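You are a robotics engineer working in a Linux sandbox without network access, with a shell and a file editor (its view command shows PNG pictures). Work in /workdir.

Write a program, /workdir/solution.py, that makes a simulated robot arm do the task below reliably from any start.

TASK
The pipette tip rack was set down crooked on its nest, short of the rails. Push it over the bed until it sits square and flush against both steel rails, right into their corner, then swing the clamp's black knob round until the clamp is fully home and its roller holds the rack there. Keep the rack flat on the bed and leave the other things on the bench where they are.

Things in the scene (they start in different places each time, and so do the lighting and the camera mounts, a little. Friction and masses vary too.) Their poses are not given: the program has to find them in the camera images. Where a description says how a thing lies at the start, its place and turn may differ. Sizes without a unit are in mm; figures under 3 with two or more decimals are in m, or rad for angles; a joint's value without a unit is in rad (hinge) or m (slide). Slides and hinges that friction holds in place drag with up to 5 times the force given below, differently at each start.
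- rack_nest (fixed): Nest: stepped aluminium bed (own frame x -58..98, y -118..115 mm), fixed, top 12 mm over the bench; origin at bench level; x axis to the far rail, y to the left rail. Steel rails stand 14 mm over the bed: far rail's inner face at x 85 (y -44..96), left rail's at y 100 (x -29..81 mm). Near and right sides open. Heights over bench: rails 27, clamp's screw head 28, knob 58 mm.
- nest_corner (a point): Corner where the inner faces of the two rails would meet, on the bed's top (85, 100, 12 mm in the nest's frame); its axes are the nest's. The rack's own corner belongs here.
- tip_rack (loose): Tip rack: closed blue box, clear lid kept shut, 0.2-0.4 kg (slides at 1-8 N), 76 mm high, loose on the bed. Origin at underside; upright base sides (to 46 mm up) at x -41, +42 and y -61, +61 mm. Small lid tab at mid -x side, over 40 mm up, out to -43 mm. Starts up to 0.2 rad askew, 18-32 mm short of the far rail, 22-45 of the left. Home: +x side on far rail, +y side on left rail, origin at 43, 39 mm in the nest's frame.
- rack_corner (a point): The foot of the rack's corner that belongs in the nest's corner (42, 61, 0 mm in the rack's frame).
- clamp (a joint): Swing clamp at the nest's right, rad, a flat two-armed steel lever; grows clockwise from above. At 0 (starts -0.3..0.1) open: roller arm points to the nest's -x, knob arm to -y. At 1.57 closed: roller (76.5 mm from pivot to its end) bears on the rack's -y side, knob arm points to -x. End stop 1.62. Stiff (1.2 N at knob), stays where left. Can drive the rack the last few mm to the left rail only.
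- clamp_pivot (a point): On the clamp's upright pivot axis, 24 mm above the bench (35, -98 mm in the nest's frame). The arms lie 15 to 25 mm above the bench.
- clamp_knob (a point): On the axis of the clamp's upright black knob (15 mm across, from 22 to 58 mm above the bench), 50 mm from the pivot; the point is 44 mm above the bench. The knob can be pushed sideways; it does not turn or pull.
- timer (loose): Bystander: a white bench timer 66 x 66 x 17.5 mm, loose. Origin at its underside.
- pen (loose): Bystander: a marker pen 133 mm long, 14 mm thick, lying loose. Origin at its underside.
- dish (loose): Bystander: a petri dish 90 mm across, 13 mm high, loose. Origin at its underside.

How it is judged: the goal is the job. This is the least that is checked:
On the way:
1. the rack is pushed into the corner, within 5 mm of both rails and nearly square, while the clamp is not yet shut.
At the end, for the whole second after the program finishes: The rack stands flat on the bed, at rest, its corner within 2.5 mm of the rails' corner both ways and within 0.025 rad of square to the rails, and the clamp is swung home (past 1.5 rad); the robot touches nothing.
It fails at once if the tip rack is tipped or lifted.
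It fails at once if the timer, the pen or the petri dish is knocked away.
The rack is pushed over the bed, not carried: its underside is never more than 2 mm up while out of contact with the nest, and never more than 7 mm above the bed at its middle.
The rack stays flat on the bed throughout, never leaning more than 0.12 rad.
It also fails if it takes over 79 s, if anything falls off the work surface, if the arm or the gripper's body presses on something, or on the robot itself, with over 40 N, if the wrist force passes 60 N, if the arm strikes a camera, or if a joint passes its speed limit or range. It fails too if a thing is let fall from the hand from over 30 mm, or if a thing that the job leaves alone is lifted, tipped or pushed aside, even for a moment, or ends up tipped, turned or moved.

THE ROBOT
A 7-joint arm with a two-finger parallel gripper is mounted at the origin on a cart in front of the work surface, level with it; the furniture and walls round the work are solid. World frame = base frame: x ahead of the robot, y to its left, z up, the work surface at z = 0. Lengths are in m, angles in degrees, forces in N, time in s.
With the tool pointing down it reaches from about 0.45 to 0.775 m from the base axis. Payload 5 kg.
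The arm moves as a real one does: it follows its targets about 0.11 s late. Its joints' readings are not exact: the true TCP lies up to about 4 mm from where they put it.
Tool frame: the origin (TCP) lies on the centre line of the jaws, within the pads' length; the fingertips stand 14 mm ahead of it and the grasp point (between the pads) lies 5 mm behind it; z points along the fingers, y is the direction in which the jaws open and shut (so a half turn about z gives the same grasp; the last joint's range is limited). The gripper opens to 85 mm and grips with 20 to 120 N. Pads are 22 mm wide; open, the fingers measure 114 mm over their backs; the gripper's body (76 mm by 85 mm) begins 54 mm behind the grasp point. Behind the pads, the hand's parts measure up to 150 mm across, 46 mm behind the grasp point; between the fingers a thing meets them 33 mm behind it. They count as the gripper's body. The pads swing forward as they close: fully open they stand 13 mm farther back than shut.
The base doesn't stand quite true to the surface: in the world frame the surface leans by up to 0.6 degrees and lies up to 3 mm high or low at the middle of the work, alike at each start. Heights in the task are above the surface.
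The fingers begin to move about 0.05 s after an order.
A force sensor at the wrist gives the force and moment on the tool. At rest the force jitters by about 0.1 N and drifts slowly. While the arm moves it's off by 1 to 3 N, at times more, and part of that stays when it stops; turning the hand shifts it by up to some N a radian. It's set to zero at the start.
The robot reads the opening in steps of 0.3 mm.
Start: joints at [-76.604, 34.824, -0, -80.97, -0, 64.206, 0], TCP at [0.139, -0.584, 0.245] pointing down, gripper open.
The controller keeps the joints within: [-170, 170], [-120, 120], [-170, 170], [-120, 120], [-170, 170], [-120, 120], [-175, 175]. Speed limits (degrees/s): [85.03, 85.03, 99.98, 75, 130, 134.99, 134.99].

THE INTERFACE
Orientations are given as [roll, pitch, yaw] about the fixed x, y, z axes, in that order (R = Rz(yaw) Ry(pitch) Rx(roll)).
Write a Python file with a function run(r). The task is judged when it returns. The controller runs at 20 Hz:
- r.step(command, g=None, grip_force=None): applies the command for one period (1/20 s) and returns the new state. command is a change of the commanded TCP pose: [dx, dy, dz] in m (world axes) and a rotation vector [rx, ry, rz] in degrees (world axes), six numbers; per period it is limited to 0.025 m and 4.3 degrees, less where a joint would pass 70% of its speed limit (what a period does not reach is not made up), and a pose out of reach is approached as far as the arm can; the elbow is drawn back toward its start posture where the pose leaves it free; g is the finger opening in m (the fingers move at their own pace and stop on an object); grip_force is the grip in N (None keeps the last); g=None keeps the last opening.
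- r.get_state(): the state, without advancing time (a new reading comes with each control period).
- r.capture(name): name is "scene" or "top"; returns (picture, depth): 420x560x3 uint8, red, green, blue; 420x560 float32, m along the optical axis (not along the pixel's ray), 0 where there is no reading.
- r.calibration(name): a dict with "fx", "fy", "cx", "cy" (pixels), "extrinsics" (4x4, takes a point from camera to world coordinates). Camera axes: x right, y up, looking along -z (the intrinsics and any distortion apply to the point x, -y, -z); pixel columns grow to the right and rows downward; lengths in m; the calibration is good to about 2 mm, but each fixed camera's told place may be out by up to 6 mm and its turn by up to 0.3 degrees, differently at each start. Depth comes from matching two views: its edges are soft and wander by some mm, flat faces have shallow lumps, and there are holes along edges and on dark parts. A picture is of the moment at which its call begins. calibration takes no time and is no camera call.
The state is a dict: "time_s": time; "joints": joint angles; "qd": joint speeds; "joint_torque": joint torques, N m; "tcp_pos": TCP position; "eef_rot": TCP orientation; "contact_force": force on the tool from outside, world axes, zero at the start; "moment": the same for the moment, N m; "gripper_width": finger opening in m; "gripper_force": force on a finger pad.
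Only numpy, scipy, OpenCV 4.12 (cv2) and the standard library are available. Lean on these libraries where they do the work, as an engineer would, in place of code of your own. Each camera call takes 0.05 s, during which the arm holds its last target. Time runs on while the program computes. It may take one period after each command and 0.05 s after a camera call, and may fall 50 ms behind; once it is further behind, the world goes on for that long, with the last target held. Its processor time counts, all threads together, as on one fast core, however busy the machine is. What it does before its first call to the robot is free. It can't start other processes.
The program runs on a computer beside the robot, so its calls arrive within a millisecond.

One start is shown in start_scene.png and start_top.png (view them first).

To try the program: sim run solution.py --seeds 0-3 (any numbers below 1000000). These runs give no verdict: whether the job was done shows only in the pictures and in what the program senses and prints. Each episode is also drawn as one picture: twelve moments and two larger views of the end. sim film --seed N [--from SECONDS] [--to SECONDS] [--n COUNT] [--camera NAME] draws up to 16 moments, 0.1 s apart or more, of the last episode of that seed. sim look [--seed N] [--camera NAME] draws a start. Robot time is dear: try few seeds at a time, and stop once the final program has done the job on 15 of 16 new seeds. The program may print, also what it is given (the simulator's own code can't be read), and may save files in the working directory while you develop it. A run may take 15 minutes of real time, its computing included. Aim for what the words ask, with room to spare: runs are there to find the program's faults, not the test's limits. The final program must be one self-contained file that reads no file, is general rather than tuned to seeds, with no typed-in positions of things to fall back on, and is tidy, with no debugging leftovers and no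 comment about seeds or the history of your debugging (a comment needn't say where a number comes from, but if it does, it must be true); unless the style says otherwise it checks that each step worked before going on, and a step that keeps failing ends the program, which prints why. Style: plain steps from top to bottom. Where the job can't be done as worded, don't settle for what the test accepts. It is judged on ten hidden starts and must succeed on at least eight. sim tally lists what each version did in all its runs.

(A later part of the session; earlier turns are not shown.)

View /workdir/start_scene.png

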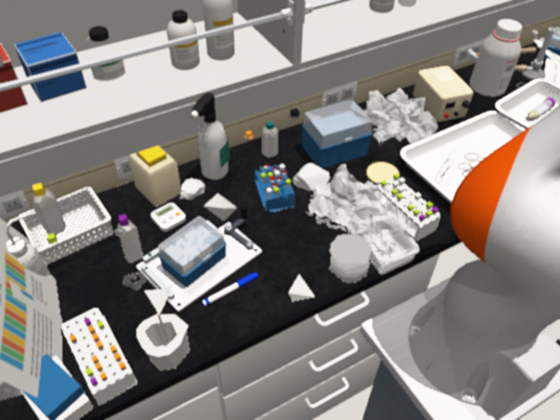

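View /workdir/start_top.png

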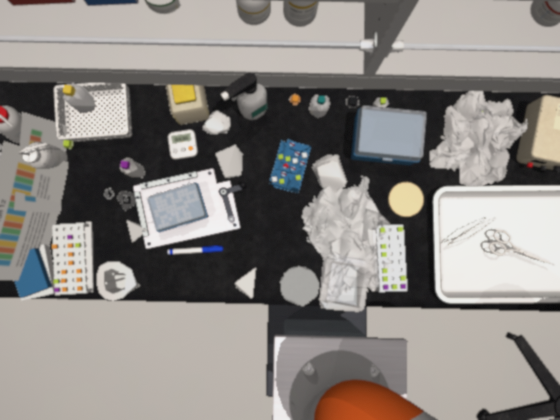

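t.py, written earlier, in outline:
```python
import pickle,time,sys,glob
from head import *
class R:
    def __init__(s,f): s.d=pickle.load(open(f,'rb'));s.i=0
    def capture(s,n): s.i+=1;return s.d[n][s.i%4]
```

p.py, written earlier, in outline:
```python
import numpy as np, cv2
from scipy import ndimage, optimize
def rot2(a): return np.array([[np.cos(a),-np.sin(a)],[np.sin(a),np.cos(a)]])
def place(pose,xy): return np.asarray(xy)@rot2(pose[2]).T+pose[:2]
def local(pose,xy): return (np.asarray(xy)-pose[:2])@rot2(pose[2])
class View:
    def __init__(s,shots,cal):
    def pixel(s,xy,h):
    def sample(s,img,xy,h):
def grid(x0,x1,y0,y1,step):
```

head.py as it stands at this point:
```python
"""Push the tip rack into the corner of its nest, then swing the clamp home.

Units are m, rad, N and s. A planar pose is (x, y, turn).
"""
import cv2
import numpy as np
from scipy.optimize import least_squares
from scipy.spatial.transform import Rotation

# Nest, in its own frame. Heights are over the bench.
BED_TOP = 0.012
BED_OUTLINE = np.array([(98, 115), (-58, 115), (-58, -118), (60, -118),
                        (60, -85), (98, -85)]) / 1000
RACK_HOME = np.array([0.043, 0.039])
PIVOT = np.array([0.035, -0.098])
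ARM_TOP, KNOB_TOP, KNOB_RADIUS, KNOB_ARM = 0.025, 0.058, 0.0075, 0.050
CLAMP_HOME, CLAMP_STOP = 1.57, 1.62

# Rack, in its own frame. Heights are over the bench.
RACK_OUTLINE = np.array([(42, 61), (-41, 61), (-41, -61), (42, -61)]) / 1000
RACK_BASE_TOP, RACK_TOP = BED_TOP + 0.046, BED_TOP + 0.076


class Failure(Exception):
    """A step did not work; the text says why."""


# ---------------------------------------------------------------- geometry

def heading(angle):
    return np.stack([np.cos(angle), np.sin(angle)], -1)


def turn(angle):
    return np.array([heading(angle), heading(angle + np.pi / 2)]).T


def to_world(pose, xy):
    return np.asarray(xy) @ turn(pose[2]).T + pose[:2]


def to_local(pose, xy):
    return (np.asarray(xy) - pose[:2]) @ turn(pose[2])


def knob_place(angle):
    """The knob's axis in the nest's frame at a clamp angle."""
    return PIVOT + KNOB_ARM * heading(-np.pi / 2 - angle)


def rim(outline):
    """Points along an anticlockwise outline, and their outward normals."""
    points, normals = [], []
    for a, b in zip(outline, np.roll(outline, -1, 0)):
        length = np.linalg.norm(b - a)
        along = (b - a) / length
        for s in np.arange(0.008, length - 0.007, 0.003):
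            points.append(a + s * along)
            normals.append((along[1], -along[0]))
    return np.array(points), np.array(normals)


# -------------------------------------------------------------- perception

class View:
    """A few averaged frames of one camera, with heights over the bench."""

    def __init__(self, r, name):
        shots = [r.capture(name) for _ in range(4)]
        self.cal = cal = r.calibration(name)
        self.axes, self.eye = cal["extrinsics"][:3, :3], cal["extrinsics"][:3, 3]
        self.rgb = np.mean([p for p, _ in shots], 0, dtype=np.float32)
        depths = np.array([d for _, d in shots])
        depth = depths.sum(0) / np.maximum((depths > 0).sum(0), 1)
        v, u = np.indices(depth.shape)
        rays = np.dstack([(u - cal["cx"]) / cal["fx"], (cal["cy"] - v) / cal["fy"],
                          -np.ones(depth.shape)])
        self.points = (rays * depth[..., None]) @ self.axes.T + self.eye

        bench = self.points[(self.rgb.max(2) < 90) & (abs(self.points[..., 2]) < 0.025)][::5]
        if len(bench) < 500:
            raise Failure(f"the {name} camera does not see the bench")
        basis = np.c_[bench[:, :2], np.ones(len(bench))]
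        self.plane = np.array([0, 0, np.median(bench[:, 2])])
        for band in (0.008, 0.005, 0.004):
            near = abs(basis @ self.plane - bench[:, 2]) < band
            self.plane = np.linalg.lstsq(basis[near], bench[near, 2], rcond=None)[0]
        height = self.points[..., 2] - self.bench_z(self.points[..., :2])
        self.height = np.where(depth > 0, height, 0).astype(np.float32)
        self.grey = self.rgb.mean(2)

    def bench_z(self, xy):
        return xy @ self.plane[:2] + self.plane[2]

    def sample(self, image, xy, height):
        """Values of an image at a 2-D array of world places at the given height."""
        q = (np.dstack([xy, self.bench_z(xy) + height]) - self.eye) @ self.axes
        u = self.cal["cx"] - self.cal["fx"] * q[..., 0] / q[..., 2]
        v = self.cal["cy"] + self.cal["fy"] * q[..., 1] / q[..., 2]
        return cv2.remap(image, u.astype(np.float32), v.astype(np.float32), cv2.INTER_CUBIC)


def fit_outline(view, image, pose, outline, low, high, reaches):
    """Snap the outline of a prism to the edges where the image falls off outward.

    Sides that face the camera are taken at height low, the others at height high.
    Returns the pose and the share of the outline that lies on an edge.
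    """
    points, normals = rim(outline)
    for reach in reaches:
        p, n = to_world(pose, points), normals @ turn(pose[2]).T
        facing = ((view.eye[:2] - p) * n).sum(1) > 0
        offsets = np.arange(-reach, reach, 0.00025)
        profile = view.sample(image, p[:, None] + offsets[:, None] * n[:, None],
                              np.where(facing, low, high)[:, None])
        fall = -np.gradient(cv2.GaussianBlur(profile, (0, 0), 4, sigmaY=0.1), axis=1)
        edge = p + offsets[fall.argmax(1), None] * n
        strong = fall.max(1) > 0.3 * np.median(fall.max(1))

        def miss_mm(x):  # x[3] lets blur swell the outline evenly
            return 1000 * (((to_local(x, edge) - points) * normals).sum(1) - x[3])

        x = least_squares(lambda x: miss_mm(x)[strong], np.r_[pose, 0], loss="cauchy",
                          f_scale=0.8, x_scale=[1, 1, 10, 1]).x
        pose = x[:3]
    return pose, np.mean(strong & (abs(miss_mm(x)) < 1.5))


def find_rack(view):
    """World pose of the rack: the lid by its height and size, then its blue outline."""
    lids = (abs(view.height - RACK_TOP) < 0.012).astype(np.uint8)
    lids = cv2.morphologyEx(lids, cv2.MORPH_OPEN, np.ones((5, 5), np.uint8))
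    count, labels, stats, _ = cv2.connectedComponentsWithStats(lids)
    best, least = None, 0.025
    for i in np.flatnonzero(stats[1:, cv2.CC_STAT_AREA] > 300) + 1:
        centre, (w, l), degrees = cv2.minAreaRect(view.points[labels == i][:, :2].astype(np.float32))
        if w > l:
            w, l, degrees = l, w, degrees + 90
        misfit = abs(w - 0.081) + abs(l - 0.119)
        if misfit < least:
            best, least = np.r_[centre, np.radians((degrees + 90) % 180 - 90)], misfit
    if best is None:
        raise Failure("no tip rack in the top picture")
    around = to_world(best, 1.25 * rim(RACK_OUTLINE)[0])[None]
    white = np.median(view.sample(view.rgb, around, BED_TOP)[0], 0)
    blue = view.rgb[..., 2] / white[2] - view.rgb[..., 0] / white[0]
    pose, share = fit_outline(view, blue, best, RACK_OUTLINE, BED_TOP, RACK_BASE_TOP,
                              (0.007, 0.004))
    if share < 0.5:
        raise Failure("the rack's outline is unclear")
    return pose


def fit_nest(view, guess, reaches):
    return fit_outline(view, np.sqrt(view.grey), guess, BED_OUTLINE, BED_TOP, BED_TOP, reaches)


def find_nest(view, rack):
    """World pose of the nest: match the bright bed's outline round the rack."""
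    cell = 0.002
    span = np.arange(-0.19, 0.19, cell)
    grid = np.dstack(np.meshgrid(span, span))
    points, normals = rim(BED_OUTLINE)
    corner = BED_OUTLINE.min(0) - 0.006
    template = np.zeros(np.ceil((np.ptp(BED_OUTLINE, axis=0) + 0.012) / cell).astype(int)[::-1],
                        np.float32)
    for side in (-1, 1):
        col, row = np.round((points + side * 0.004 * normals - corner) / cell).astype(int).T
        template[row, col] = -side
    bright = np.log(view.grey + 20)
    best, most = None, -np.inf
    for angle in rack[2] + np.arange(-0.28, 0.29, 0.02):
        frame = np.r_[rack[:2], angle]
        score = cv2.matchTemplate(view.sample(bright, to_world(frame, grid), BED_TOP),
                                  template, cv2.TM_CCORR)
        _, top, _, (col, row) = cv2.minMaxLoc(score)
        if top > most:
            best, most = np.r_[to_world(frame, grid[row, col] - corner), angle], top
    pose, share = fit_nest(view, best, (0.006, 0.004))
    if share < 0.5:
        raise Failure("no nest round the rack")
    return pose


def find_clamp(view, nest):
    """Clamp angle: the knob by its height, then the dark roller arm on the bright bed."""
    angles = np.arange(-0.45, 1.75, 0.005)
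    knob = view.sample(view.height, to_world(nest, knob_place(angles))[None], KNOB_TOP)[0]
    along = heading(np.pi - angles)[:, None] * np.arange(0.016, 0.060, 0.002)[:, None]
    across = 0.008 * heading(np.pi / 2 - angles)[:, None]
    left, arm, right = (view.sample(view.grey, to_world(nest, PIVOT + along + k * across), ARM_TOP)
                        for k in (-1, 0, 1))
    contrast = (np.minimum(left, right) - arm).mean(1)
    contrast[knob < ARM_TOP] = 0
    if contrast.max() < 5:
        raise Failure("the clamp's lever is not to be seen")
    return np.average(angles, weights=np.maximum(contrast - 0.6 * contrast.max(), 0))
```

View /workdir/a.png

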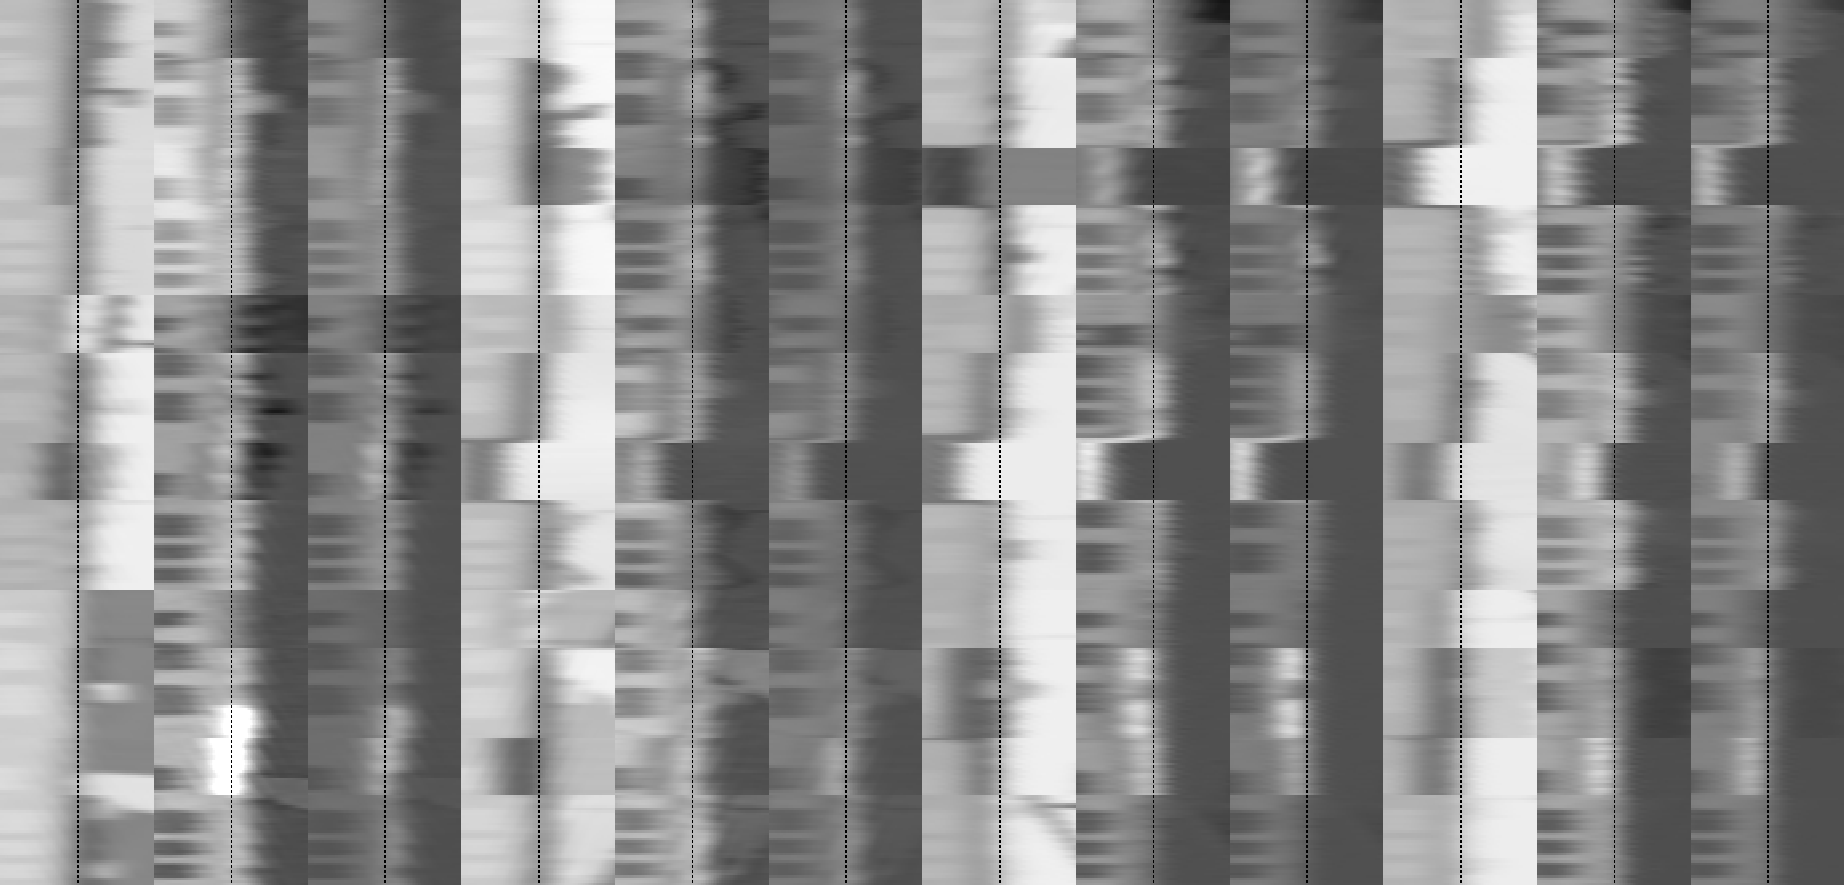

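```bash
cd /workdir; cat > t3.py <<'E'
from t import *
import p as pp
rows=[]
for k in range(24):
    r=R(f'data/g{k}.pkl');V=View(r,'top');rack=find_rack(V)
    m=(V.height>.052)&(abs(to_local(rack,V.points[...,:2]))<[.06,.08]).all(-1)
    v,u=np.nonzero(m);c=V.cal
    ray=np.c_[(u-c['cx'])/c['fx'],(c['cy']-v)/c['fy'],-np.ones(len(u))]@V.axes.T
    top=(np.abs(V.height-RACK_TOP)<.012)&m
    rack[:2]=V.points[top][:,:2].mean(0)
    around = to_world(rack, 1.25 * rim(RACK_OUTLINE)[0])[None]
    white = np.median(V.sample(V.rgb, around, BED_TOP)[0], 0)
    blue = V.rgb[..., 2] / white[2] - V.rgb[..., 0] / white[0]
    P,N=rim(RACK_OUTLINE);p=to_world(rack,P);n=N@turn(rack[2]).T
    off=np.arange(-.005,.012,.00025)
    pr=V.sample(blue,p[:,None]+off[:,None]*n[:,None],RACK_BASE_TOP)
    out=[]
    for d in([0,1],[0,-1],[1,0],[-1,0]):
        s=N@d>.5;q=pr[s].mean(0);g=-np.gradient(cv2.GaussianBlur(q[None],(0,0),3)[0])
        out+=[((V.eye[:2]-p[s])*n[s]).sum(1).mean()/1.32,1e3*(off[g.argmax()]+(P[s]@d).mean())]
    rows.append(out+[np.median(V.height[top])*1e3])
rows=np.array(rows)
for i,nm in enumerate(['+y','-y','+x','-x']):
    o=rows[np.argsort(rows[:,2*i])];print(nm);print(o[:,2*i].round(2));print(o[:,2*i+1].round(1))
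print(rows[:,1]+rows[:,3],rows[:,5]+rows[:,7],rows[:,8])
E
python3 t3.py
```

```text
+y
[-0.23 -0.23 -0.22 -0.22 -0.21 -0.19 -0.19 -0.19 -0.19 -0.19 -0.19 -0.18 -0.18 -0.18 -0.18 -0.17 -0.17 -0.17 -0.17 -0.16 -0.13 -0.12 -0.12 -0.09]
[62.2 63.  64.2 67.2 62.  66.5 64.  64.7 61.7 66.5 65.2 65.2 67.  65.2 61.7 61.7 64.7 65.5 64.7 64.7 65.2 65.2 63.5 65.2]
-y
[-0.    0.03  0.03  0.04  0.07  0.07  0.07  0.08  0.08  0.08  0.09  0.09  0.09  0.09  0.09  0.1   0.1   0.1   0.1   0.11  0.12  0.13  0.14  0.14]
[61.  62.  62.7 61.5 61.7 63.  60.2 60.5 62.2 60.7 61.5 61.2 62.  61.7 60.2 62.  61.  61.7 61.  61.5 60.7 61.2 62.2 60.7]
+x
[-0.18 -0.16 -0.13 -0.13 -0.11 -0.1  -0.09 -0.09 -0.09 -0.09 -0.09 -0.08 -0.08 -0.07 -0.06 -0.06 -0.05 -0.05 -0.05 -0.03 -0.03 -0.03 -0.02 -0.01]
[45.3 45.8 45.3 44.  45.8 42.  45.  46.  44.5 46.3 45.  45.3 45.  44.5 42.5 44.  45.8 44.3 45.5 44.  43.8 45.  45.  44. ]
-x
[-0.05 -0.04 -0.04 -0.03 -0.03 -0.02 -0.01 -0.01 -0.01  0.    0.01  0.02  0.02  0.02  0.02  0.03  0.03  0.03  0.03  0.05  0.06  0.06  0.1   0.11]
[44.3 44.  43.8 45.8 45.  44.  44.  43.5 44.3 38.5 44.5 43.  43.3 43.8 44.  44.5 43.3 43.8 44.  43.3 42.8 43.3 43.3 43.3]
[125.5  126.25 125.5  125.75 123.5  127.75 126.75 127.   127.25 126.5  125.25 122.5  126.75 125.75 125.25 123.   127.5  125.75 124.   123.75 126.75 128.   128.25 128.  ] [89.   88.25 88.25 88.5  89.   89.25 89.   88.5  90.25 88.75 88.75 88.   88.5  89.5  89.25 88.75 89.   81.   86.   86.75 88.25 89.5  89.   89.  ] [87.541 86.842 86.843 88.24  87.724 87.207 86.34  86.843 87.518 87.511 86.968 87.51  87.083 88.239 88.038 86.719 86.909 86.211 87.187 86.879 86.796 87.97  88.436 88.141]
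```

```bash
cd /workdir; python3 - <<'E'
s=open('head.py').read()
s=s.replace('''def fit_outline(view, image, pose, outline, low, high, reaches):
    """Snap the outline of a prism to the edges where the image falls off outward.

    Sides that face the camera are taken at height low, the others at height high.
''','''def fit_outline(view, image, pose, outline, height, reaches):
    """Snap a level outline to the edges where the image falls off outward.

''')
s=s.replace('''        facing = ((view.eye[:2] - p) * n).sum(1) > 0
''','').replace('''n[:, None],
                              np.where(facing, low, high)[:, None])''','n[:, None], height)')
s=s.replace('''RACK_OUTLINE, BED_TOP, RACK_BASE_TOP,
                              (0.007, 0.004))''','RACK_OUTLINE, RACK_RIM, (0.008, 0.006))')
s=s.replace('BED_TOP, BED_TOP, reaches','BED_TOP, reaches')
s=s.replace('RACK_BASE_TOP, RACK_TOP = BED_TOP + 0.046, BED_TOP + 0.076','RACK_TOP = BED_TOP + 0.076\nRACK_RIM = BED_TOP + 0.052  # the blue edge that shows from above')
open('head.py','w').write(s)
E
python3 t.py
cat > tail.py <<'E'

# ------------------------------------------------------------------ motion

UP = np.array([0.0, 0.0, 1.0])
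PERIOD = 0.05
TIP_AHEAD = 0.014            # shut fingertips ahead of the TCP
PAD_HALF = (0.011, 0.007)    # half the shut fingertips' section, along tool x and y
SHOULDER = np.array([0.0, 0.0, 0.36])
WRIST_TO_TIP = 0.299
MIN_STRETCH = 0.428          # shoulder to wrist; the elbow is at its limit at 0.410
LEAN_BACK = np.radians(18)   # keeps the knuckles off the rack while the tips push
HOVER = 0.125                # fingertips over the bench between strokes
SEAT_FORCE = 16.0


def flat(xy):
    return np.r_[xy, 0.0]


class Arm:
    """Commands the fingertips' position and the tool's orientation."""

    def __init__(self, r):
        self.r = r
        self.state = r.get_state()
        self.opening = 0.0
        self.tip, self.rot = self.measured()
        self.zero = np.zeros(3)

    def measured(self):
        rot = Rotation.from_euler("xyz", self.state["eef_rot"], degrees=True)
        return self.state["tcp_pos"] + rot.apply([0, 0, TIP_AHEAD]), rot

    def force(self):
        return self.state["contact_force"] - self.zero

    def step(self, tip, rot=None):
        rot = self.rot if rot is None else rot
        shift = tip - self.tip - TIP_AHEAD * (rot.apply(UP) - self.rot.apply(UP))
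        swing = (rot * self.rot.inv()).as_rotvec(degrees=True)
        self.state = self.r.step(np.r_[shift, swing], g=self.opening, grip_force=20)
        self.tip, self.rot = tip, rot
        LOG(self)

    def wait(self, seconds):
        for _ in range(round(seconds / PERIOD)):
            self.step(self.tip)

    def settle(self):
        """Come to rest in free air, make up any lost motion, and zero the force."""
        tip, rot = self.tip, self.rot
        for _ in range(3):
            self.wait(0.3)
            here, turned = self.measured()
            if np.linalg.norm(here - tip) < 0.002 and (rot * turned.inv()).magnitude() < 0.01:
                self.zero = self.state["contact_force"].copy()
                return
            print('lost',here-tip,(rot * turned.inv()).magnitude())
            self.tip, self.rot = here, turned
            self.move(tip, rot, speed=0.05)
        raise Failure(f"the arm cannot reach {tip.round(3)}")

    def move(self, tip, rot=None, speed=0.25, limit=20.0):
        """Smooth free move that goes round the base, not across it."""
        rot0, zero = self.rot, self.state["contact_force"].copy()
        swing = ((rot0 if rot is None else rot) * rot0.inv()).as_rotvec()
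        a, b = (np.array([np.hypot(*p[:2]), np.arctan2(p[1], p[0]), p[2]]) for p in (self.tip, tip))
        seconds = max(np.linalg.norm(tip - self.tip) / speed, abs(b[1] - a[1]) / 0.6,
                      np.linalg.norm(swing) / 0.7, 0.25)
        for s in np.linspace(0, 1, int(seconds / PERIOD) + 2)[1:]:
            s = s * s * (3 - 2 * s)
            radius, bearing, z = a + s * (b - a)
            self.step(np.r_[radius * heading(bearing), z], Rotation.from_rotvec(s * swing) * rot0)
            if np.linalg.norm(self.state["contact_force"] - zero) > limit:
                self.step(self.measured()[0])
                raise Failure(f"the hand met something at {self.tip.round(3)}")


def hand(forward, side, back_lean, tips):
    """Orientation with tool x toward forward, leaning back from it by back_lean and
    toward side by as little as keeps the wrist in reach at all the given tip places."""
    for lean in np.radians(np.arange(0, 56)):
        upright = np.cos(lean) * UP + np.sin(lean) * side
        z = np.sin(back_lean) * forward - np.cos(back_lean) * upright
        if min(np.linalg.norm(t - WRIST_TO_TIP * z - SHOULDER) for t in tips) > MIN_STRETCH:
            x = np.cos(back_lean) * forward + np.sin(back_lean) * upright
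            print('lean',np.degrees(lean))
            return Rotation.from_matrix(np.array([x, np.cross(z, x), z]).T)
    raise Failure("the nest is too near the robot's base")


class Site:
    """The nest in the arm's own coordinates; touches refine it."""

    def __init__(self, pose, plane):
        self.pose, self.plane = pose.copy(), plane.copy()

    def point(self, xy, height):
        xy = to_world(self.pose, xy)
        return np.r_[xy, xy @ self.plane[:2] + self.plane[2] + height]

    def direction(self, xy):
        return self.point(xy, 0) - self.point((0, 0), 0)


# ------------------------------------------------------------------- steps

def touch_lid(arm, site, rack):
    """Find the true height of the work by a light touch on the rack's lid."""
    lid = site.point(rack[:2], RACK_TOP)
    rot = hand(site.direction((1, 0)), site.direction((0, 1)), 0, [lid])
    arm.move(lid + 0.09 * UP, rot, speed=0.4)
    arm.move(lid + 0.014 * UP)
    arm.settle()
    while arm.force()[2] < 3:
        if arm.tip[2] < lid[2] - 0.014:
            raise Failure("the rack's lid is not where the cameras put it")
        arm.step(arm.tip - 0.0005 * UP)
    site.plane[2] += arm.measured()[0][2] - lid[2]
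    print('dz',arm.measured()[0][2] - lid[2])
    arm.move(site.point(rack[:2], HOVER), limit=np.inf)


def push(arm, site, axis, face, across, height, clearance):
    """Push the rack along the nest's x (axis 0) or y (axis 1) until a rail stops it.

    face and across give the spot to push on, in the nest's frame.
    """
    along, aside = np.eye(2)[axis], np.eye(2)[1 - axis]
    forward, side = site.direction(along), site.direction(aside)
    seated = RACK_HOME[axis] + RACK_OUTLINE[:, axis].min()
    spot = site.point((face - clearance) * along + across * aside, height)
    rot = hand(forward, side, LEAN_BACK, [spot - PAD_HALF[0] * forward + k * UP for k in (0, .03,0.06)])
    x, y, _ = rot.as_matrix().T
    edge = PAD_HALF[0] * (x @ forward)
    start = spot - edge * forward + (PAD_HALF[0] * abs(x[2]) + PAD_HALF[1] * abs(y[2])) * UP
    above = start + (HOVER - height) * UP
    arm.move(above, rot)
    arm.move(start, speed=0.1, limit=10)
    arm.settle()

    def to_go():
        return seated - edge - to_local(site.pose, arm.measured()[0][:2])[axis]

    held = 0
    while held < 8:
        if to_go() < -0.016:
            raise Failure("no rail stopped the rack")
        force = arm.force()
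        load, drag = -force @ forward, force @ side
        top = 0.02 if to_go() > 0.02 else 0.008
        advance = np.clip(0.001 * (SEAT_FORCE - load), -0.008, top)
        give = np.clip(0.002 * (drag - np.clip(drag, -3, 3)), -0.01, 0.01)
        arm.step(arm.tip + PERIOD * (advance * forward + give * side))
        held = held + 1 if load > 0.8 * SEAT_FORCE and abs(give) < 0.001 else 0
    short = to_go()
    print('push',axis,'short',short,'t',arm.state['time_s'])
    arm.move(arm.tip - 0.008 * forward, speed=0.03, limit=np.inf)
    arm.move(arm.tip + (HOVER - height) * UP, speed=0.15)
    return short


def look(arm, site, nest):
    """Swing the arm out of the top camera's way; return the rack's pose in the nest and the clamp angle."""
    bearing = np.arctan2(nest[1], nest[0]) - 0.75
    arm.move(np.r_[0.5 * heading(bearing), 0.2], Rotation.from_euler("xz", [np.pi, nest[2]]), speed=0.35)
    arm.wait(0.15)
    view = View(arm.r, "top")
    SAVE(view)
    rack = find_rack(view)
    return np.r_[to_local(nest, rack[:2]), rack[2] - nest[2]], find_clamp(view, nest)


def close_clamp(arm, site, angle):
    """Lead the knob round between the half-open jaws until the end stop."""
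    play, height = 0.006, 0.038
    arm.opening = 2 * (KNOB_RADIUS + play)
    places = [site.point(knob_place(a), height) for a in np.linspace(angle, CLAMP_STOP, 8)]
    outward = flat(places[-1][:2]) / np.hypot(*places[-1][:2])
    lean = hand(np.cross(outward,UP), outward, 0, places)
    tilt = Rotation.align_vectors([lean.apply(UP)], [-UP])[0]

    def pose(a):
        return (site.point(knob_place(a), height),
                tilt * Rotation.from_euler("xz", [np.pi, site.pose[2] + np.pi / 2 - a]))

    tip, rot = pose(angle)
    arm.move(tip + (HOVER - height) * UP, rot)
    arm.move(tip + 0.03 * UP)
    arm.move(tip, speed=0.03, limit=8)
    arm.settle()
    held=0
    while held<5:
        if angle > CLAMP_STOP + 0.3:
            raise Failure("the knob was lost")
        load = -arm.force() @ site.direction(heading(np.pi - angle))
        top = 0.025 if angle < 1.35 else 0.008
        angle += PERIOD * np.clip(0.002 * (SEAT_FORCE - load), -0.008, top) / KNOB_ARM
        arm.step(*pose(angle))
        held = held + 1 if load > 0.8 * SEAT_FORCE else 0
    print('clamp',angle-play/KNOB_ARM,arm.state['time_s'])
    arm.move(*pose(angle - play / KNOB_ARM), speed=0.02, limit=np.inf)
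    arm.move(arm.tip + (HOVER - height) * UP, speed=0.12)
    arm.opening = 0.0


def job(r):
    top, scene = View(r, "top"), View(r, "scene")
    rack = find_rack(top)
    nest = find_nest(top, rack)
    clamp = find_clamp(top, nest)
    rack = np.r_[to_local(nest, rack[:2]), rack[2] - nest[2]]
    second, share = fit_nest(scene, nest, (0.02, 0.008, 0.004))
    site = Site(np.r_[(nest[:2] + second[:2]) / 2, nest[2]], (top.plane + scene.plane) / 2)
    print(nest,rack,clamp);LOG.site=site
    arm = Arm(r)
    touch_lid(arm, site, rack)
    spot = to_world(rack, (-0.041, np.clip(0.2*rack[2], -0.025, 0.025)))
    s = push(arm, site, 0, spot[0], spot[1], BED_TOP + 0.006, 0.014)
    site.pose[:2] -= s * heading(nest[2])
    s = push(arm, site, 1, rack[1] - 0.061, 0.043, 0.033, 0.016)
    site.pose[:2] -= s * heading(nest[2]+np.pi/2)
    s = push(arm, site, 0, 0.002, 0.039, BED_TOP + 0.006, 0.010)
    print(look(arm, site, nest))
    close_clamp(arm, site, clamp)
    print(look(arm, site, nest))


def run(r):
    try:
        job(r)
    except Failure as why:
        print("Stopped:", why)
    finally:
        DUMP()
E
cat > dbg.py <<'E'

import pickle,time
_L=[];_V=[]
def LOG(a):
    s=a.state
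    _L.append(np.r_[s['time_s'],a.tip,a.measured()[0],a.force(),s['moment'],s['joints'],s['gripper_width'],s['eef_rot']])
def SAVE(v): _V.append(v.rgb.astype('u1'))
def DUMP():
    st=getattr(LOG,'site',None)
    n='/workdir/data/log_%d_%d.pkl'%(st.pose[0]*1e3,st.pose[1]*1e3)
    pickle.dump((np.array(_L),st.pose,st.plane,_V),open(n,'wb'));print(n)
E
cat head.py tail.py dbg.py > dev.py; sim run dev.py --seeds 3
```

```text
0 [0.339 0.277 0.362] 0.92 rack [27.8 35.4] -0.038 clamp -0.051 scene [ 4.8 -6.6] 0.001 0.68 dz 4.4 -2.5 t 0.21
1 [0.365 0.245 0.375] 0.96 rack [18.8 30.2] 0.076 clamp -0.153 scene [-9.2  1.8] 0.002 0.66 dz 0.8 -1.2 t 0.19
2 [0.35  0.409 0.078] 0.92 rack [24.  30.6] -0.176 clamp -0.261 scene [-8.4  6.7] 0.004 0.61 dz 7.4 -2.8 t 0.19
3 [0.427 0.373 0.24 ] 0.94 rack [31.5 37.2] -0.134 clamp -0.019 scene [2.3 5.4] 0.003 0.63 dz 2.8 -0.0 t 0.17
4 [0.354 0.385 0.121] 0.89 rack [17.6 21.4] 0.042 clamp -0.297 scene [1.2 0.6] 0.008 0.55 dz -7.7 2.7 t 0.18
5 [0.404 0.323 0.071] 0.99 rack [35.8 15.2] -0.015 clamp 0.042 scene [ 1.4 -1. ] 0.010 0.76 dz -6.2 0.0 t 0.18
6 [0.429 0.409 0.302] 0.95 rack [38.2 29.2] 0.184 clamp -0.264 scene [-7.8  5. ] 0.004 0.63 dz 3.9 -2.1 t 0.18
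7 [0.41  0.378 0.195] 0.92 rack [32.6 29.9] 0.191 clamp -0.235 scene [3.2 5.8] 0.001 0.60 dz 4.5 5.0 t 0.17
8 [0.365 0.381 0.309] 0.96 rack [20.  36.6] -0.048 clamp -0.272 scene [ 4.8 -0.9] 0.001 0.60 dz 1.2 3.6 t 0.17
9 [0.405 0.347 0.126] 0.98 rack [28.1 25.4] 0.128 clamp 0.019 scene [-8.9  3.6] -0.004 0.73 dz 3.9 0.4 t 0.17
10 [0.369 0.417 0.06 ] 0.96 rack [30.2 25.8] -0.153 clamp 0.028 scene [-1.8  0.6] 0.001 0.61 dz -1.2 0.2 t 0.17
11 [0.389 0.355 0.085] 0.98 rack [29. 28.] 0.119 clamp 0.052 scene [-1.1  1.1] 0.001 0.72 dz 5.2 1.2 t 0.17
12 [0.482 0.352 0.256] 0.92 rack [21.3 36.3] 0.123 clamp -0.031 scene [-6.7 -3.5] 0.004 0.67 dz -1.3 4.8 t 0.17
13 [0.365 0.33  0.146] 0.98 rack [21.5 34.6] -0.013 clamp -0.158 scene [-6.7 -1.6] -0.001 0.72 dz 3.2 1.8 t 0.17
14 [0.352 0.353 0.336] 0.96 rack [23.9 33.7] 0.088 clamp -0.123 scene [ 2.1 -0.8] 0.001 0.68 dz 2.2 -0.1 t 0.17
15 [0.372 0.427 0.17 ] 0.94 rack [25.  35.8] 0.069 clamp -0.050 scene [-2.9 -4.7] -0.003 0.58 dz 5.3 -2.4 t 0.17
16 [0.399 0.374 0.302] 0.92 rack [27.  29.9] -0.168 clamp -0.013 scene [6.2 7.1] 0.001 0.60 dz 1.5 -3.2 t 0.17
17 [0.368 0.386 0.17 ] 0.91 rack [26.2 35.9] 0.05 clamp -0.020 scene [11.1  5.8] 0.003 0.60 dz 2.1 2.1 t 0.17
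18 [0.421 0.353 0.075] 0.98 rack [22.5 47.6] -0.068 clamp -0.132 scene [-6.8 -5.7] -0.002 0.70 dz -6.4 1.2 t 0.17
19 [0.464 0.367 0.069] 0.92 rack [29.7 30.3] 0.02 clamp -0.184 scene [-10.7  -4.1] 0.006 0.68 dz -6.3 -3.6 t 0.17
20 [0.353 0.371 0.053] 0.96 rack [34.2 43.4] 0.252 clamp -0.049 scene [-3.4 -3.9] 0.002 0.58 dz 10.9 5.4 t 0.17
21 [0.37  0.28  0.204] 0.98 rack [28.  24.2] -0.139 clamp -0.141 scene [-0.4  2.1] -0.003 0.74 dz 3.4 3.4 t 0.17
22 [0.345 0.358 0.082] 0.95 rack [22.8 25.7] -0.119 clamp -0.026 scene [-3.8  2.5] 0.003 0.68 dz -3.3 -2.9 t 0.17
23 [0.394 0.416 0.327] 0.98 rack [25.6 28.5] 0.037 clamp -0.169 scene [-5.2  3.8] 0.002 0.62 dz -0.6 -6.0 t 0.18
seed 3: ran (9.42 s, 0.17 s of it while the program computed)
  peaks (forces smoothed over 0.04 s; joint_speed as a share of its limit): {'wrist_N': 17.84, 'joint_speed': 0.7}
  printed:
    [0.42680975 0.37328555 0.23986639] [ 0.01148167  0.00183197 -0.13374359] -0.01875332858854441
    lean 0.0
    lost [-0.00435695 -0.01347616  0.00056757] 0.0002415644655760366
    dz 0.0005086555666243275
    lean 0.0
    Stopped: the hand met something at [0.394 0.355 0.083]
    /workdir/data/log_427_376.pkl
seed 3 drawn, picture: /workdir/pics/film_25_3.png
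1 run
```

View /workdir/pics/film_25_3.png

```bash
cd /workdir; cat > L.py <<'E'
import pickle,sys
from head import *
np.set_printoptions(precision=1,suppress=True,linewidth=220,threshold=100000)
L,pose,pl,V=pickle.load(open(sys.argv[1],'rb'))
a,b,n=map(float,sys.argv[2:5])
for l in L[(L[:,0]>=a)&(L[:,0]<=b)][::int(n)]:
    f=lambda p:1e3*np.r_[to_local(pose,p[:2]),p[2]-p[:2]@pl[:2]-pl[2]]
    print('%.2f'%l[0],f(l[1:4]),f(l[4:7]),'F',np.r_[l[7:9]@turn(pose[2]),l[9]],'M',100*np.r_[l[10:12]@turn(pose[2]),l[12]],l[13:20].round(0))
E
python3 L.py data/log_427_376.pkl 0 10 2
```

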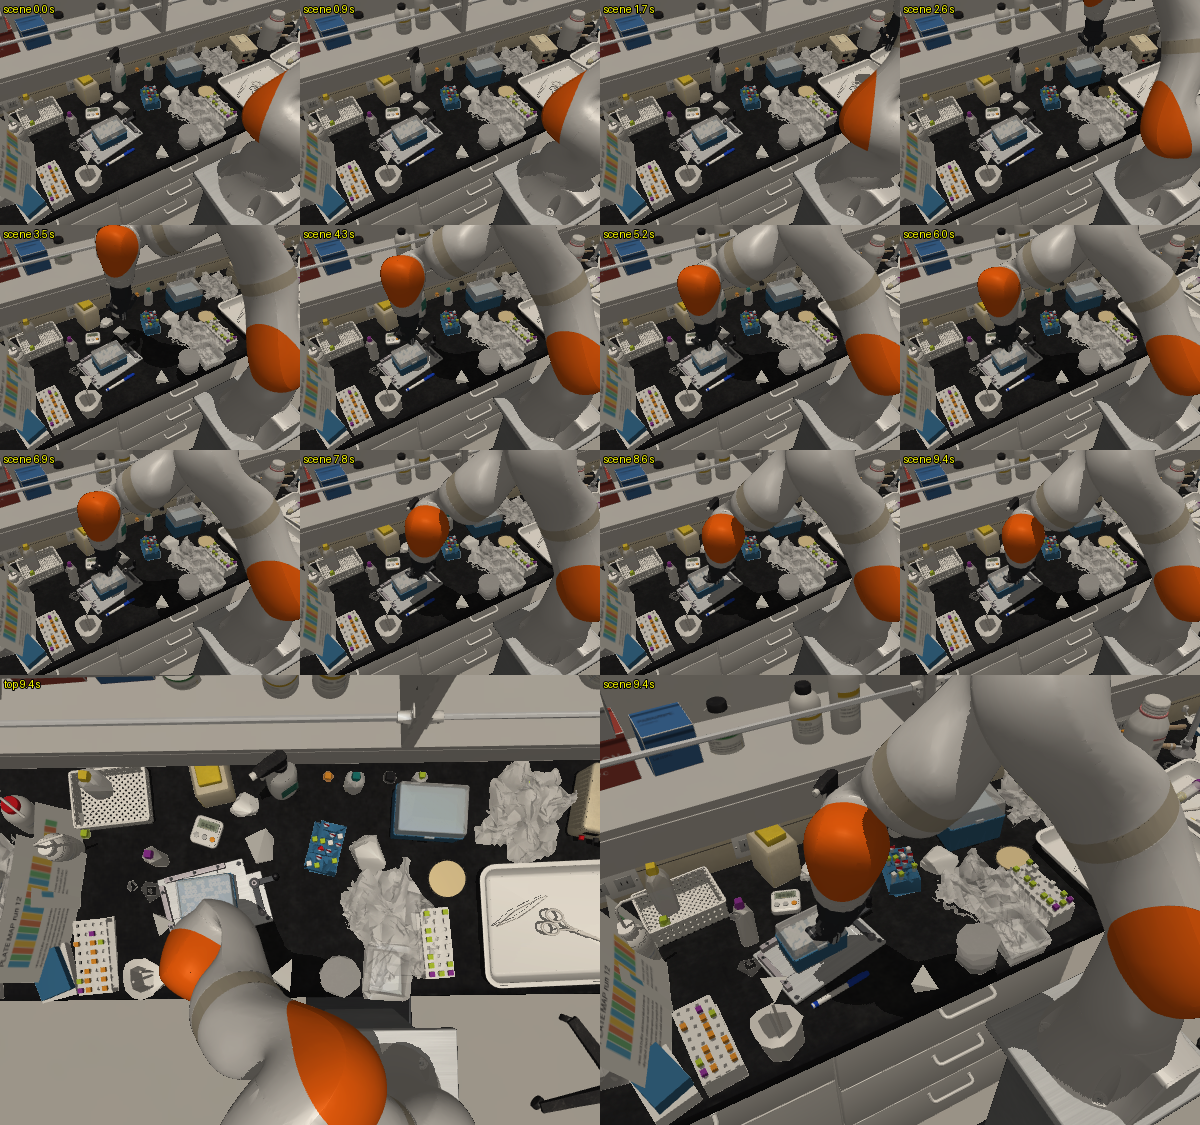

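```text
0.62 [-507.3 -863.8  224. ] [-508.1 -863.9  224. ] F [-0.3 -0.   0.1] M [ 0.1  0.3 -0.4] [-77.  35.  -0. -81.  -0.  64.  -0.]
0.72 [-501.3 -863.7  223.7] [-506.6 -863.9  223.9] F [-1.3  0.4 -0.1] M [-0.   6.4  0.2] [-76.  35.   0. -81.  -0.  64.   0.]
0.82 [-489.6 -863.4  223.3] [-500.4 -863.7  223.7] F [-1.1  0.5 -0.7] M [-0.1  6.8 -0.8] [-76.  35.   0. -81.  -0.  64.   0.]
0.92 [-472.7 -862.4  222.7] [-488.7 -863.4  223.3] F [-1.3  0.7 -0.4] M [-0.5  6.5 -0.5] [-75.  35.   0. -81.  -0.  64.   1.]
1.02 [-450.8 -860.5  222. ] [-471.6 -862.4  222.7] F [-0.9  0.6 -0.2] M [-0.7  6.1  0.2] [-74.  35.   1. -81.  -1.  64.   1.]
1.12 [-424.6 -857.2  221.1] [-449.7 -860.4  221.9] F [-0.1 -0.2 -1. ] M [-1.5  5.3  0.1] [-72.  35.   1. -81.  -1.  64.   2.]
1.22 [-394.4 -851.8  220. ] [-423.4 -857.   221. ] F [-1.6 -0.5 -0.6] M [-2.3  4.8 -0. ] [-70.  35.   2. -81.  -1.  64.   3.]
1.32 [-360.8 -843.9  218.8] [-393.2 -851.6  219.9] F [-1.  -0.5  0.3] M [-3.2  4.3 -0.5] [-67.  35.   3. -82.  -2.  64.   4.]
1.42 [-324.4 -833.1  217.5] [-359.6 -843.7  218.7] F [-0.1 -1.1  0.3] M [-3.5  3.5 -0.8] [-65.  35.   4. -82.  -2.  63.   5.]
1.52 [-286.  -818.7  216. ] [-323.2 -832.7  217.4] F [-1.7 -1.2 -1. ] M [-3.9  2.4 -0. ] [-62.  35.   4. -82.  -3.  63.   6.]
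1.62 [-246.1 -800.6  214.5] [-284.7 -818.3  216. ] F [-0.9 -0.7  1.4] M [-4.3  2.6 -0.2] [-58.  35.   5. -82.  -3.  63.   8.]
1.72 [-205.7 -778.3  212.9] [-244.9 -800.   214.4] F [ 1.  -1.7  1.5] M [-5.   0.9 -0.2] [-55.  35.   6. -82.  -4.  63.   9.]
1.82 [-165.6 -751.8  211.2] [-204.5 -777.7  212.8] F [ 0.1 -1.1 -0.3] M [-5.3 -0.1 -0.4] [-51.  35.   7. -83.  -5.  62.  10.]
1.92 [-126.4 -721.2  209.4] [-164.5 -751.1  211.1] F [ 0.5 -2.1 -1.6] M [-5.4 -1.1 -1.1] [-47.  35.   8. -83.  -5.  62.  12.]
2.02 [ -89.1 -686.4  207.6] [-125.5 -720.5  209.3] F [-0.   0.9  1. ] M [-4.  -2.5 -0.6] [-43.  35.   9. -83.  -6.  62.  13.]
2.12 [ -54.3 -647.8  205.7] [ -89.1 -686.4  207.6] F [-1.1 -0.4  0.9] M [-3.5 -3.4 -0.8] [-38.  36.  10. -84.  -7.  62.  15.]
2.22 [ -22.8 -606.   203.7] [ -55.7 -649.1  205.7] F [ 0.4 -0.9  0.6] M [-2.9 -4.  -0.3] [-34.  36.  11. -84.  -7.  61.  16.]
2.32 [   5.1 -561.3  201.8] [ -25.7 -609.2  203.9] F [ 1.7 -1.3 -0.6] M [-3.4 -4.5  0.3] [-30.  36.  12. -84.  -8.  61.  18.]
2.42 [  28.7 -514.4  199.8] [   0.6 -566.7  202.1] F [-0.5 -1.   2.7] M [-2.7 -4.5 -0.6] [-26.  36.  13. -85.  -8.  61.  19.]
2.52 [  47.9 -466.1  197.8] [  23.  -522.1  200.2] F [-1.  -0.2  0.3] M [-2.  -4.6  0. ] [-21.  36.  14. -85.  -9.  60.  21.]
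2.62 [  62.6 -417.2  195.8] [  41.4 -475.7  198.2] F [ 0.6  0.1 -1.7] M [-1.4 -4.2 -0.2] [-17.  36.  14. -85. -10.  60.  22.]
2.72 [  72.8 -368.3  193.8] [  55.6 -427.8  196.3] F [ 1.4  0.1 -0.9] M [-0.8 -5.4 -0.3] [-13.  36.  15. -86. -10.  60.  23.]
2.82 [  78.6 -320.4  191.9] [  65.6 -379.3  194.3] F [ 0.6  0.6 -0.3] M [ 1.  -5.1  0.1] [ -8.  36.  16. -86. -11.  59.  25.]
2.92 [  80.5 -274.   189.9] [  71.4 -331.4  192.4] F [-0.1  0.6 -1.1] M [ 2.2 -4.2  0. ] [ -4.  36.  16. -87. -11.  59.  26.]
3.02 [  78.9 -229.9  188.1] [  73.2 -285.1  190.5] F [-0.3  0.1 -0.3] M [ 2.2 -4.  -0.7] [  0.  36.  17. -87. -11.  59.  28.]
3.12 [  74.3 -188.5  186.4] [  71.5 -241.   188.6] F [-1.9  2.  -0.5] M [ 3.4 -3.  -0.4] [  4.  36.  17. -88. -12.  58.  29.]
3.22 [  67.4 -150.5  184.7] [  66.9 -199.9  186.9] F [-0.6 -0.5  0.2] M [ 4.1 -2.5 -0.3] [  8.  36.  18. -88. -12.  58.  30.]
3.32 [  58.9 -116.2  183.2] [  60.  -162.   185.2] F [ 0.6 -0.6  0.3] M [ 4.4 -1.8 -0.3] [ 11.  36.  18. -88. -12.  58.  32.]
3.42 [ 49.6 -85.8 181.8] [  51.5 -127.7  183.7] F [-0.8  1.6  0.2] M [ 4.9 -1.  -1. ] [ 15.  36.  18. -89. -13.  58.  33.]
3.52 [ 40.  -59.7 180.5] [ 42.1 -97.6 182.3] F [-1.   1.7  0.3] M [ 5.6  0.1 -0.3] [ 18.  36.  18. -89. -13.  57.  33.]
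3.62 [ 30.9 -38.  179.5] [ 32.6 -71.5 181.1] F [-0.7  0.9 -0.1] M [ 5.5  1.  -0.2] [ 21.  36.  18. -89. -13.  57.  34.]
3.72 [ 23.  -20.9 178.6] [ 23.5 -50.  180. ] F [-0.6  0.5  0.3] M [5.7 1.6 0.4] [ 23.  36.  18. -89. -13.  57.  35.]
3.82 [ 16.8  -8.4 178. ] [ 15.7 -33.  179.2] F [0.4 1.2 0.1] M [5.8 2.2 0.2] [ 25.  36.  18. -89. -12.  57.  35.]
3.92 [ 12.9  -0.8 177.6] [  9.6 -20.7 178.6] F [-0.4  1.6  0.6] M [ 6.1  2.9 -0.1] [ 27.  36.  18. -90. -12.  57.  35.]
4.02 [ 11.5   1.8 177.5] [  5.7 -13.2 178.2] F [-1.   0.6 -0.1] M [6.5 3.1 0.3] [ 28.  36.  17. -90. -12.  57.  35.]
4.12 [ 11.5   1.8 162.4] [  4.5 -10.4 176.3] F [-0.8  0.2  3.9] M [2.2 1.6 0. ] [ 28.  36.  17. -90. -12.  56.  35.]
4.22 [ 11.5   1.8 131.4] [  4.6  -9.9 160.1] F [ 0.9 -0.3  3. ] M [ 0.8 -0.2  0.3] [ 29.  37.  16. -90. -12.  54.  35.]
4.32 [ 11.5   1.8 105.7] [  4.4 -10.  131.5] F [-0.  -0.3 -1.5] M [ 0.3 -0.6  0.6] [ 30.  39.  15. -91. -12.  51.  35.]
4.42 [ 11.5   1.8 101.5] [  3.9 -10.2 108.8] F [-0.5  0.5 -4.4] M [ 0.6  0.2 -0.3] [ 31.  41.  14. -92. -12.  49.  35.]
4.52 [ 11.5   1.8 101.5] [  3.8 -10.3 102.6] F [-0.9  0.4 -1.2] M [0.2 0.  0.1] [ 31.  42.  13. -92. -12.  48.  35.]
4.62 [ 11.5   1.8 101.5] [  4.  -10.2 102. ] F [-0.8  0.1 -0.1] M [ 0.2 -0.1  0.8] [ 31.  42.  13. -92. -11.  48.  35.]
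4.72 [  4.6  -9.3 101.9] [  4.  -10.1 102. ] F [-1.  -0.1 -0. ] M [-1.7  1.2 -0. ] [ 32.  42.  12. -92. -11.  48.  35.]
4.82 [  7.8  -4.2 101.7] [  5.   -8.6 101.9] F [-1.3 -0.4 -0.3] M [-4.4  2.4  0. ] [ 32.  42.  12. -91. -11.  48.  34.]
4.92 [ 10.9   0.9 101.5] [  8.   -3.9 101.8] F [-0.8  0.5 -0.6] M [ 0.7  0.1 -0.2] [ 33.  42.  11. -91. -10.  48.  34.]
5.02 [ 11.5   1.8 101.5] [ 10.6   0.5 101.6] F [-0.1  0.9 -0.5] M [ 4.7 -2.7 -0.3] [ 33.  43.  11. -90. -10.  49.  34.]
5.12 [ 11.5   1.8 101.5] [ 11.4   1.8 101.5] F [-0.5  0.1 -0.1] M [ 1.5 -1.  -0.2] [ 34.  43.  11. -89. -10.  49.  34.]
5.22 [ 11.5   1.8 101.5] [ 11.5   1.9 101.5] F [-0.8  0.1 -0.2] M [-0.2  0.6 -0. ] [ 34.  43.  10. -89.  -9.  49.  34.]
5.32 [ 11.5   1.8 101. ] [ 11.5   1.9 101.5] F [-0.1 -0.   0.4] M [0.  0.4 0.4] [ 34.  43.  10. -89.  -9.  49.  34.]
5.42 [ 11.5   1.8 100. ] [ 11.5   1.9 100.9] F [-0.1  0.1  0.3] M [-0.2 -0.2  0.3] [ 34.  43.  10. -89.  -9.  49.  33.]
5.52 [11.5  1.8 99. ] [ 11.5   1.9 100. ] F [-0.1  0.2  0.1] M [ 0.4 -0.2  0. ] [ 35.  43.   9. -89.  -8.  48.  33.]
5.62 [11.5  1.8 98. ] [11.5  1.9 99. ] F [0.  0.1 0.1] M [-0.1 -0.4 -0.3] [ 35.  43.   9. -89.  -8.  48.  33.]
5.72 [11.5  1.8 97. ] [11.5  2.  98. ] F [-0.1  0.3  0.5] M [0.1 0.1 0. ] [ 35.  43.   9. -89.  -8.  48.  33.]
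5.82 [11.5  1.8 96. ] [11.5  1.9 97. ] F [ 0.1 -0.   0.2] M [ 0.6 -0.5  0.3] [ 35.  43.   8. -89.  -7.  48.  33.]
5.92 [11.5  1.8 95. ] [11.5  2.  96. ] F [-0.3  0.3  0.1] M [-0.   0.3 -0.3] [ 35.  43.   8. -90.  -7.  48.  32.]
6.02 [11.5  1.8 94. ] [11.5  1.9 95. ] F [-0.1  0.1 -0. ] M [ 0.5 -0.  -0.2] [ 36.  43.   8. -90.  -7.  48.  32.]
6.12 [11.5  1.8 93. ] [11.5  1.9 94. ] F [-0.  -0.1  0.3] M [-0.1  0.5  0.3] [ 36.  43.   7. -90.  -7.  48.  32.]
6.22 [11.5  1.8 92. ] [11.5  1.9 93. ] F [-0.4  0.2  0.3] M [0.3 0.6 0.4] [ 36.  43.   7. -90.  -6.  48.  32.]
6.32 [11.5  1.8 91. ] [11.6  1.9 92.1] F [-0.2  0.2  0.2] M [ 0.4 -0.6  0. ] [ 36.  44.   7. -90.  -6.  47.  32.]
6.42 [11.5  1.8 90. ] [11.5  2.  91. ] F [0.1 0.2 0.1] M [-0.4 -0.1 -0.3] [ 36.  44.   7. -90.  -6.  47.  32.]
6.52 [11.5  1.8 89. ] [11.5  1.9 90. ] F [-0.4  0.1  0.2] M [ 0.6  0.2 -0.2] [ 37.  44.   6. -90.  -6.  47.  31.]
6.62 [11.5  1.8 88. ] [11.5  1.9 89. ] F [0.  0.3 0.5] M [-0.3 -0.1  0.2] [ 37.  44.   6. -90.  -6.  47.  31.]
6.72 [11.5  1.8 87. ] [11.5  1.9 88. ] F [-2.2 -0.6 14.3] M [-18.9  52.    0.6] [ 37.  44.   6. -90.  -5.  47.  31.]
6.82 [11.5  1.8 96.8] [11.5  1.9 88.7] F [-0.1  0.1 -2.5] M [ 0.8 -0.4  0.6] [ 37.  44.   6. -90.  -5.  47.  31.]
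6.92 [ 11.5   1.8 115.1] [11.3  1.8 98.5] F [ 0.7 -0.4 -1.2] M [ 0.5 -0.  -0.3] [ 37.  43.   6. -89.  -5.  48.  31.]
7.02 [ 11.5   1.8 125. ] [ 11.6   1.9 114.8] F [ 0.6 -0.5  2.6] M [ 0.1  0.5 -0.5] [ 37.  41.   6. -89.  -5.  50.  31.]
7.12 [  2.8  -0.4 125.4] [ 10.9   1.7 123.7] F [4.2 0.8 1.2] M [  2.8 -17.7  -0.3] [ 37.  40.   5. -89.  -5.  50.  31.]
7.22 [-17.2  -5.8 126.4] [  2.6  -0.6 125.2] F [ 1.2  0.1 -0.1] M [ 0.9 -1.1 -0.2] [ 39.  38.   5. -93.  -5.  47.  32.]
7.32 [-39.3 -12.1 127.5] [ -9.7  -3.9 125.8] F [-0.2  0.   0.4] M [0.9 9.2 0.1] [ 41.  36.   3. -98.  -7.  42.  35.]
7.42 [-54.6 -16.8 128.2] [-22.7  -7.8 126.3] F [-0.2  0.4 -0.3] M [ 1.  18.5  0. ] [  43.   33.    1. -103.   -9.   37.   38.]
7.52 [-56.9 -17.5 127.7] [-34.3 -11.2 126.7] F [-3.2 -0.5 -0.6] M [-2.5 42.  -0.8] [  46.   31.   -1. -108.  -12.   32.   41.]
7.62 [-56.9 -17.5 122.9] [-37.6 -12.  125.8] F [-0.9 -0.   0.9] M [ 0.7 28.1 -0.3] [  47.   30.   -2. -109.  -12.   31.   42.]
7.72 [-56.9 -17.5 114.3] [-37.7 -12.1 121. ] F [-0.4 -0.4  1. ] M [ 0.2 24.5 -0.1] [  48.   31.   -2. -109.  -12.   30.   42.]
7.82 [-56.9 -17.5 102.8] [-37.7 -12.1 112.4] F [-0.6 -0.5  1.2] M [ 0.1 24.3  0.5] [  48.   32.   -2. -109.  -12.   29.   43.]
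7.92 [-56.9 -17.5  89.3] [-37.7 -12.2 100.8] F [-0.6  0.3  1.2] M [ 0.8 25.2  0.4] [  48.   33.   -3. -109.  -13.   27.   43.]
8.02 [-56.9 -17.5  74.9] [-37.8 -12.2  87.5] F [-0.8 -0.   1. ] M [ 0.3 25.2 -0. ] [  48.   35.   -3. -110.  -13.   25.   43.]
8.12 [-37.8 -12.2  80.4] [-37.4 -12.2  73.7] F [-4.7 -1.4 -4.9] M [-3.6 56.5 -1. ] [  49.   36.   -3. -110.  -13.   24.   44.]
```

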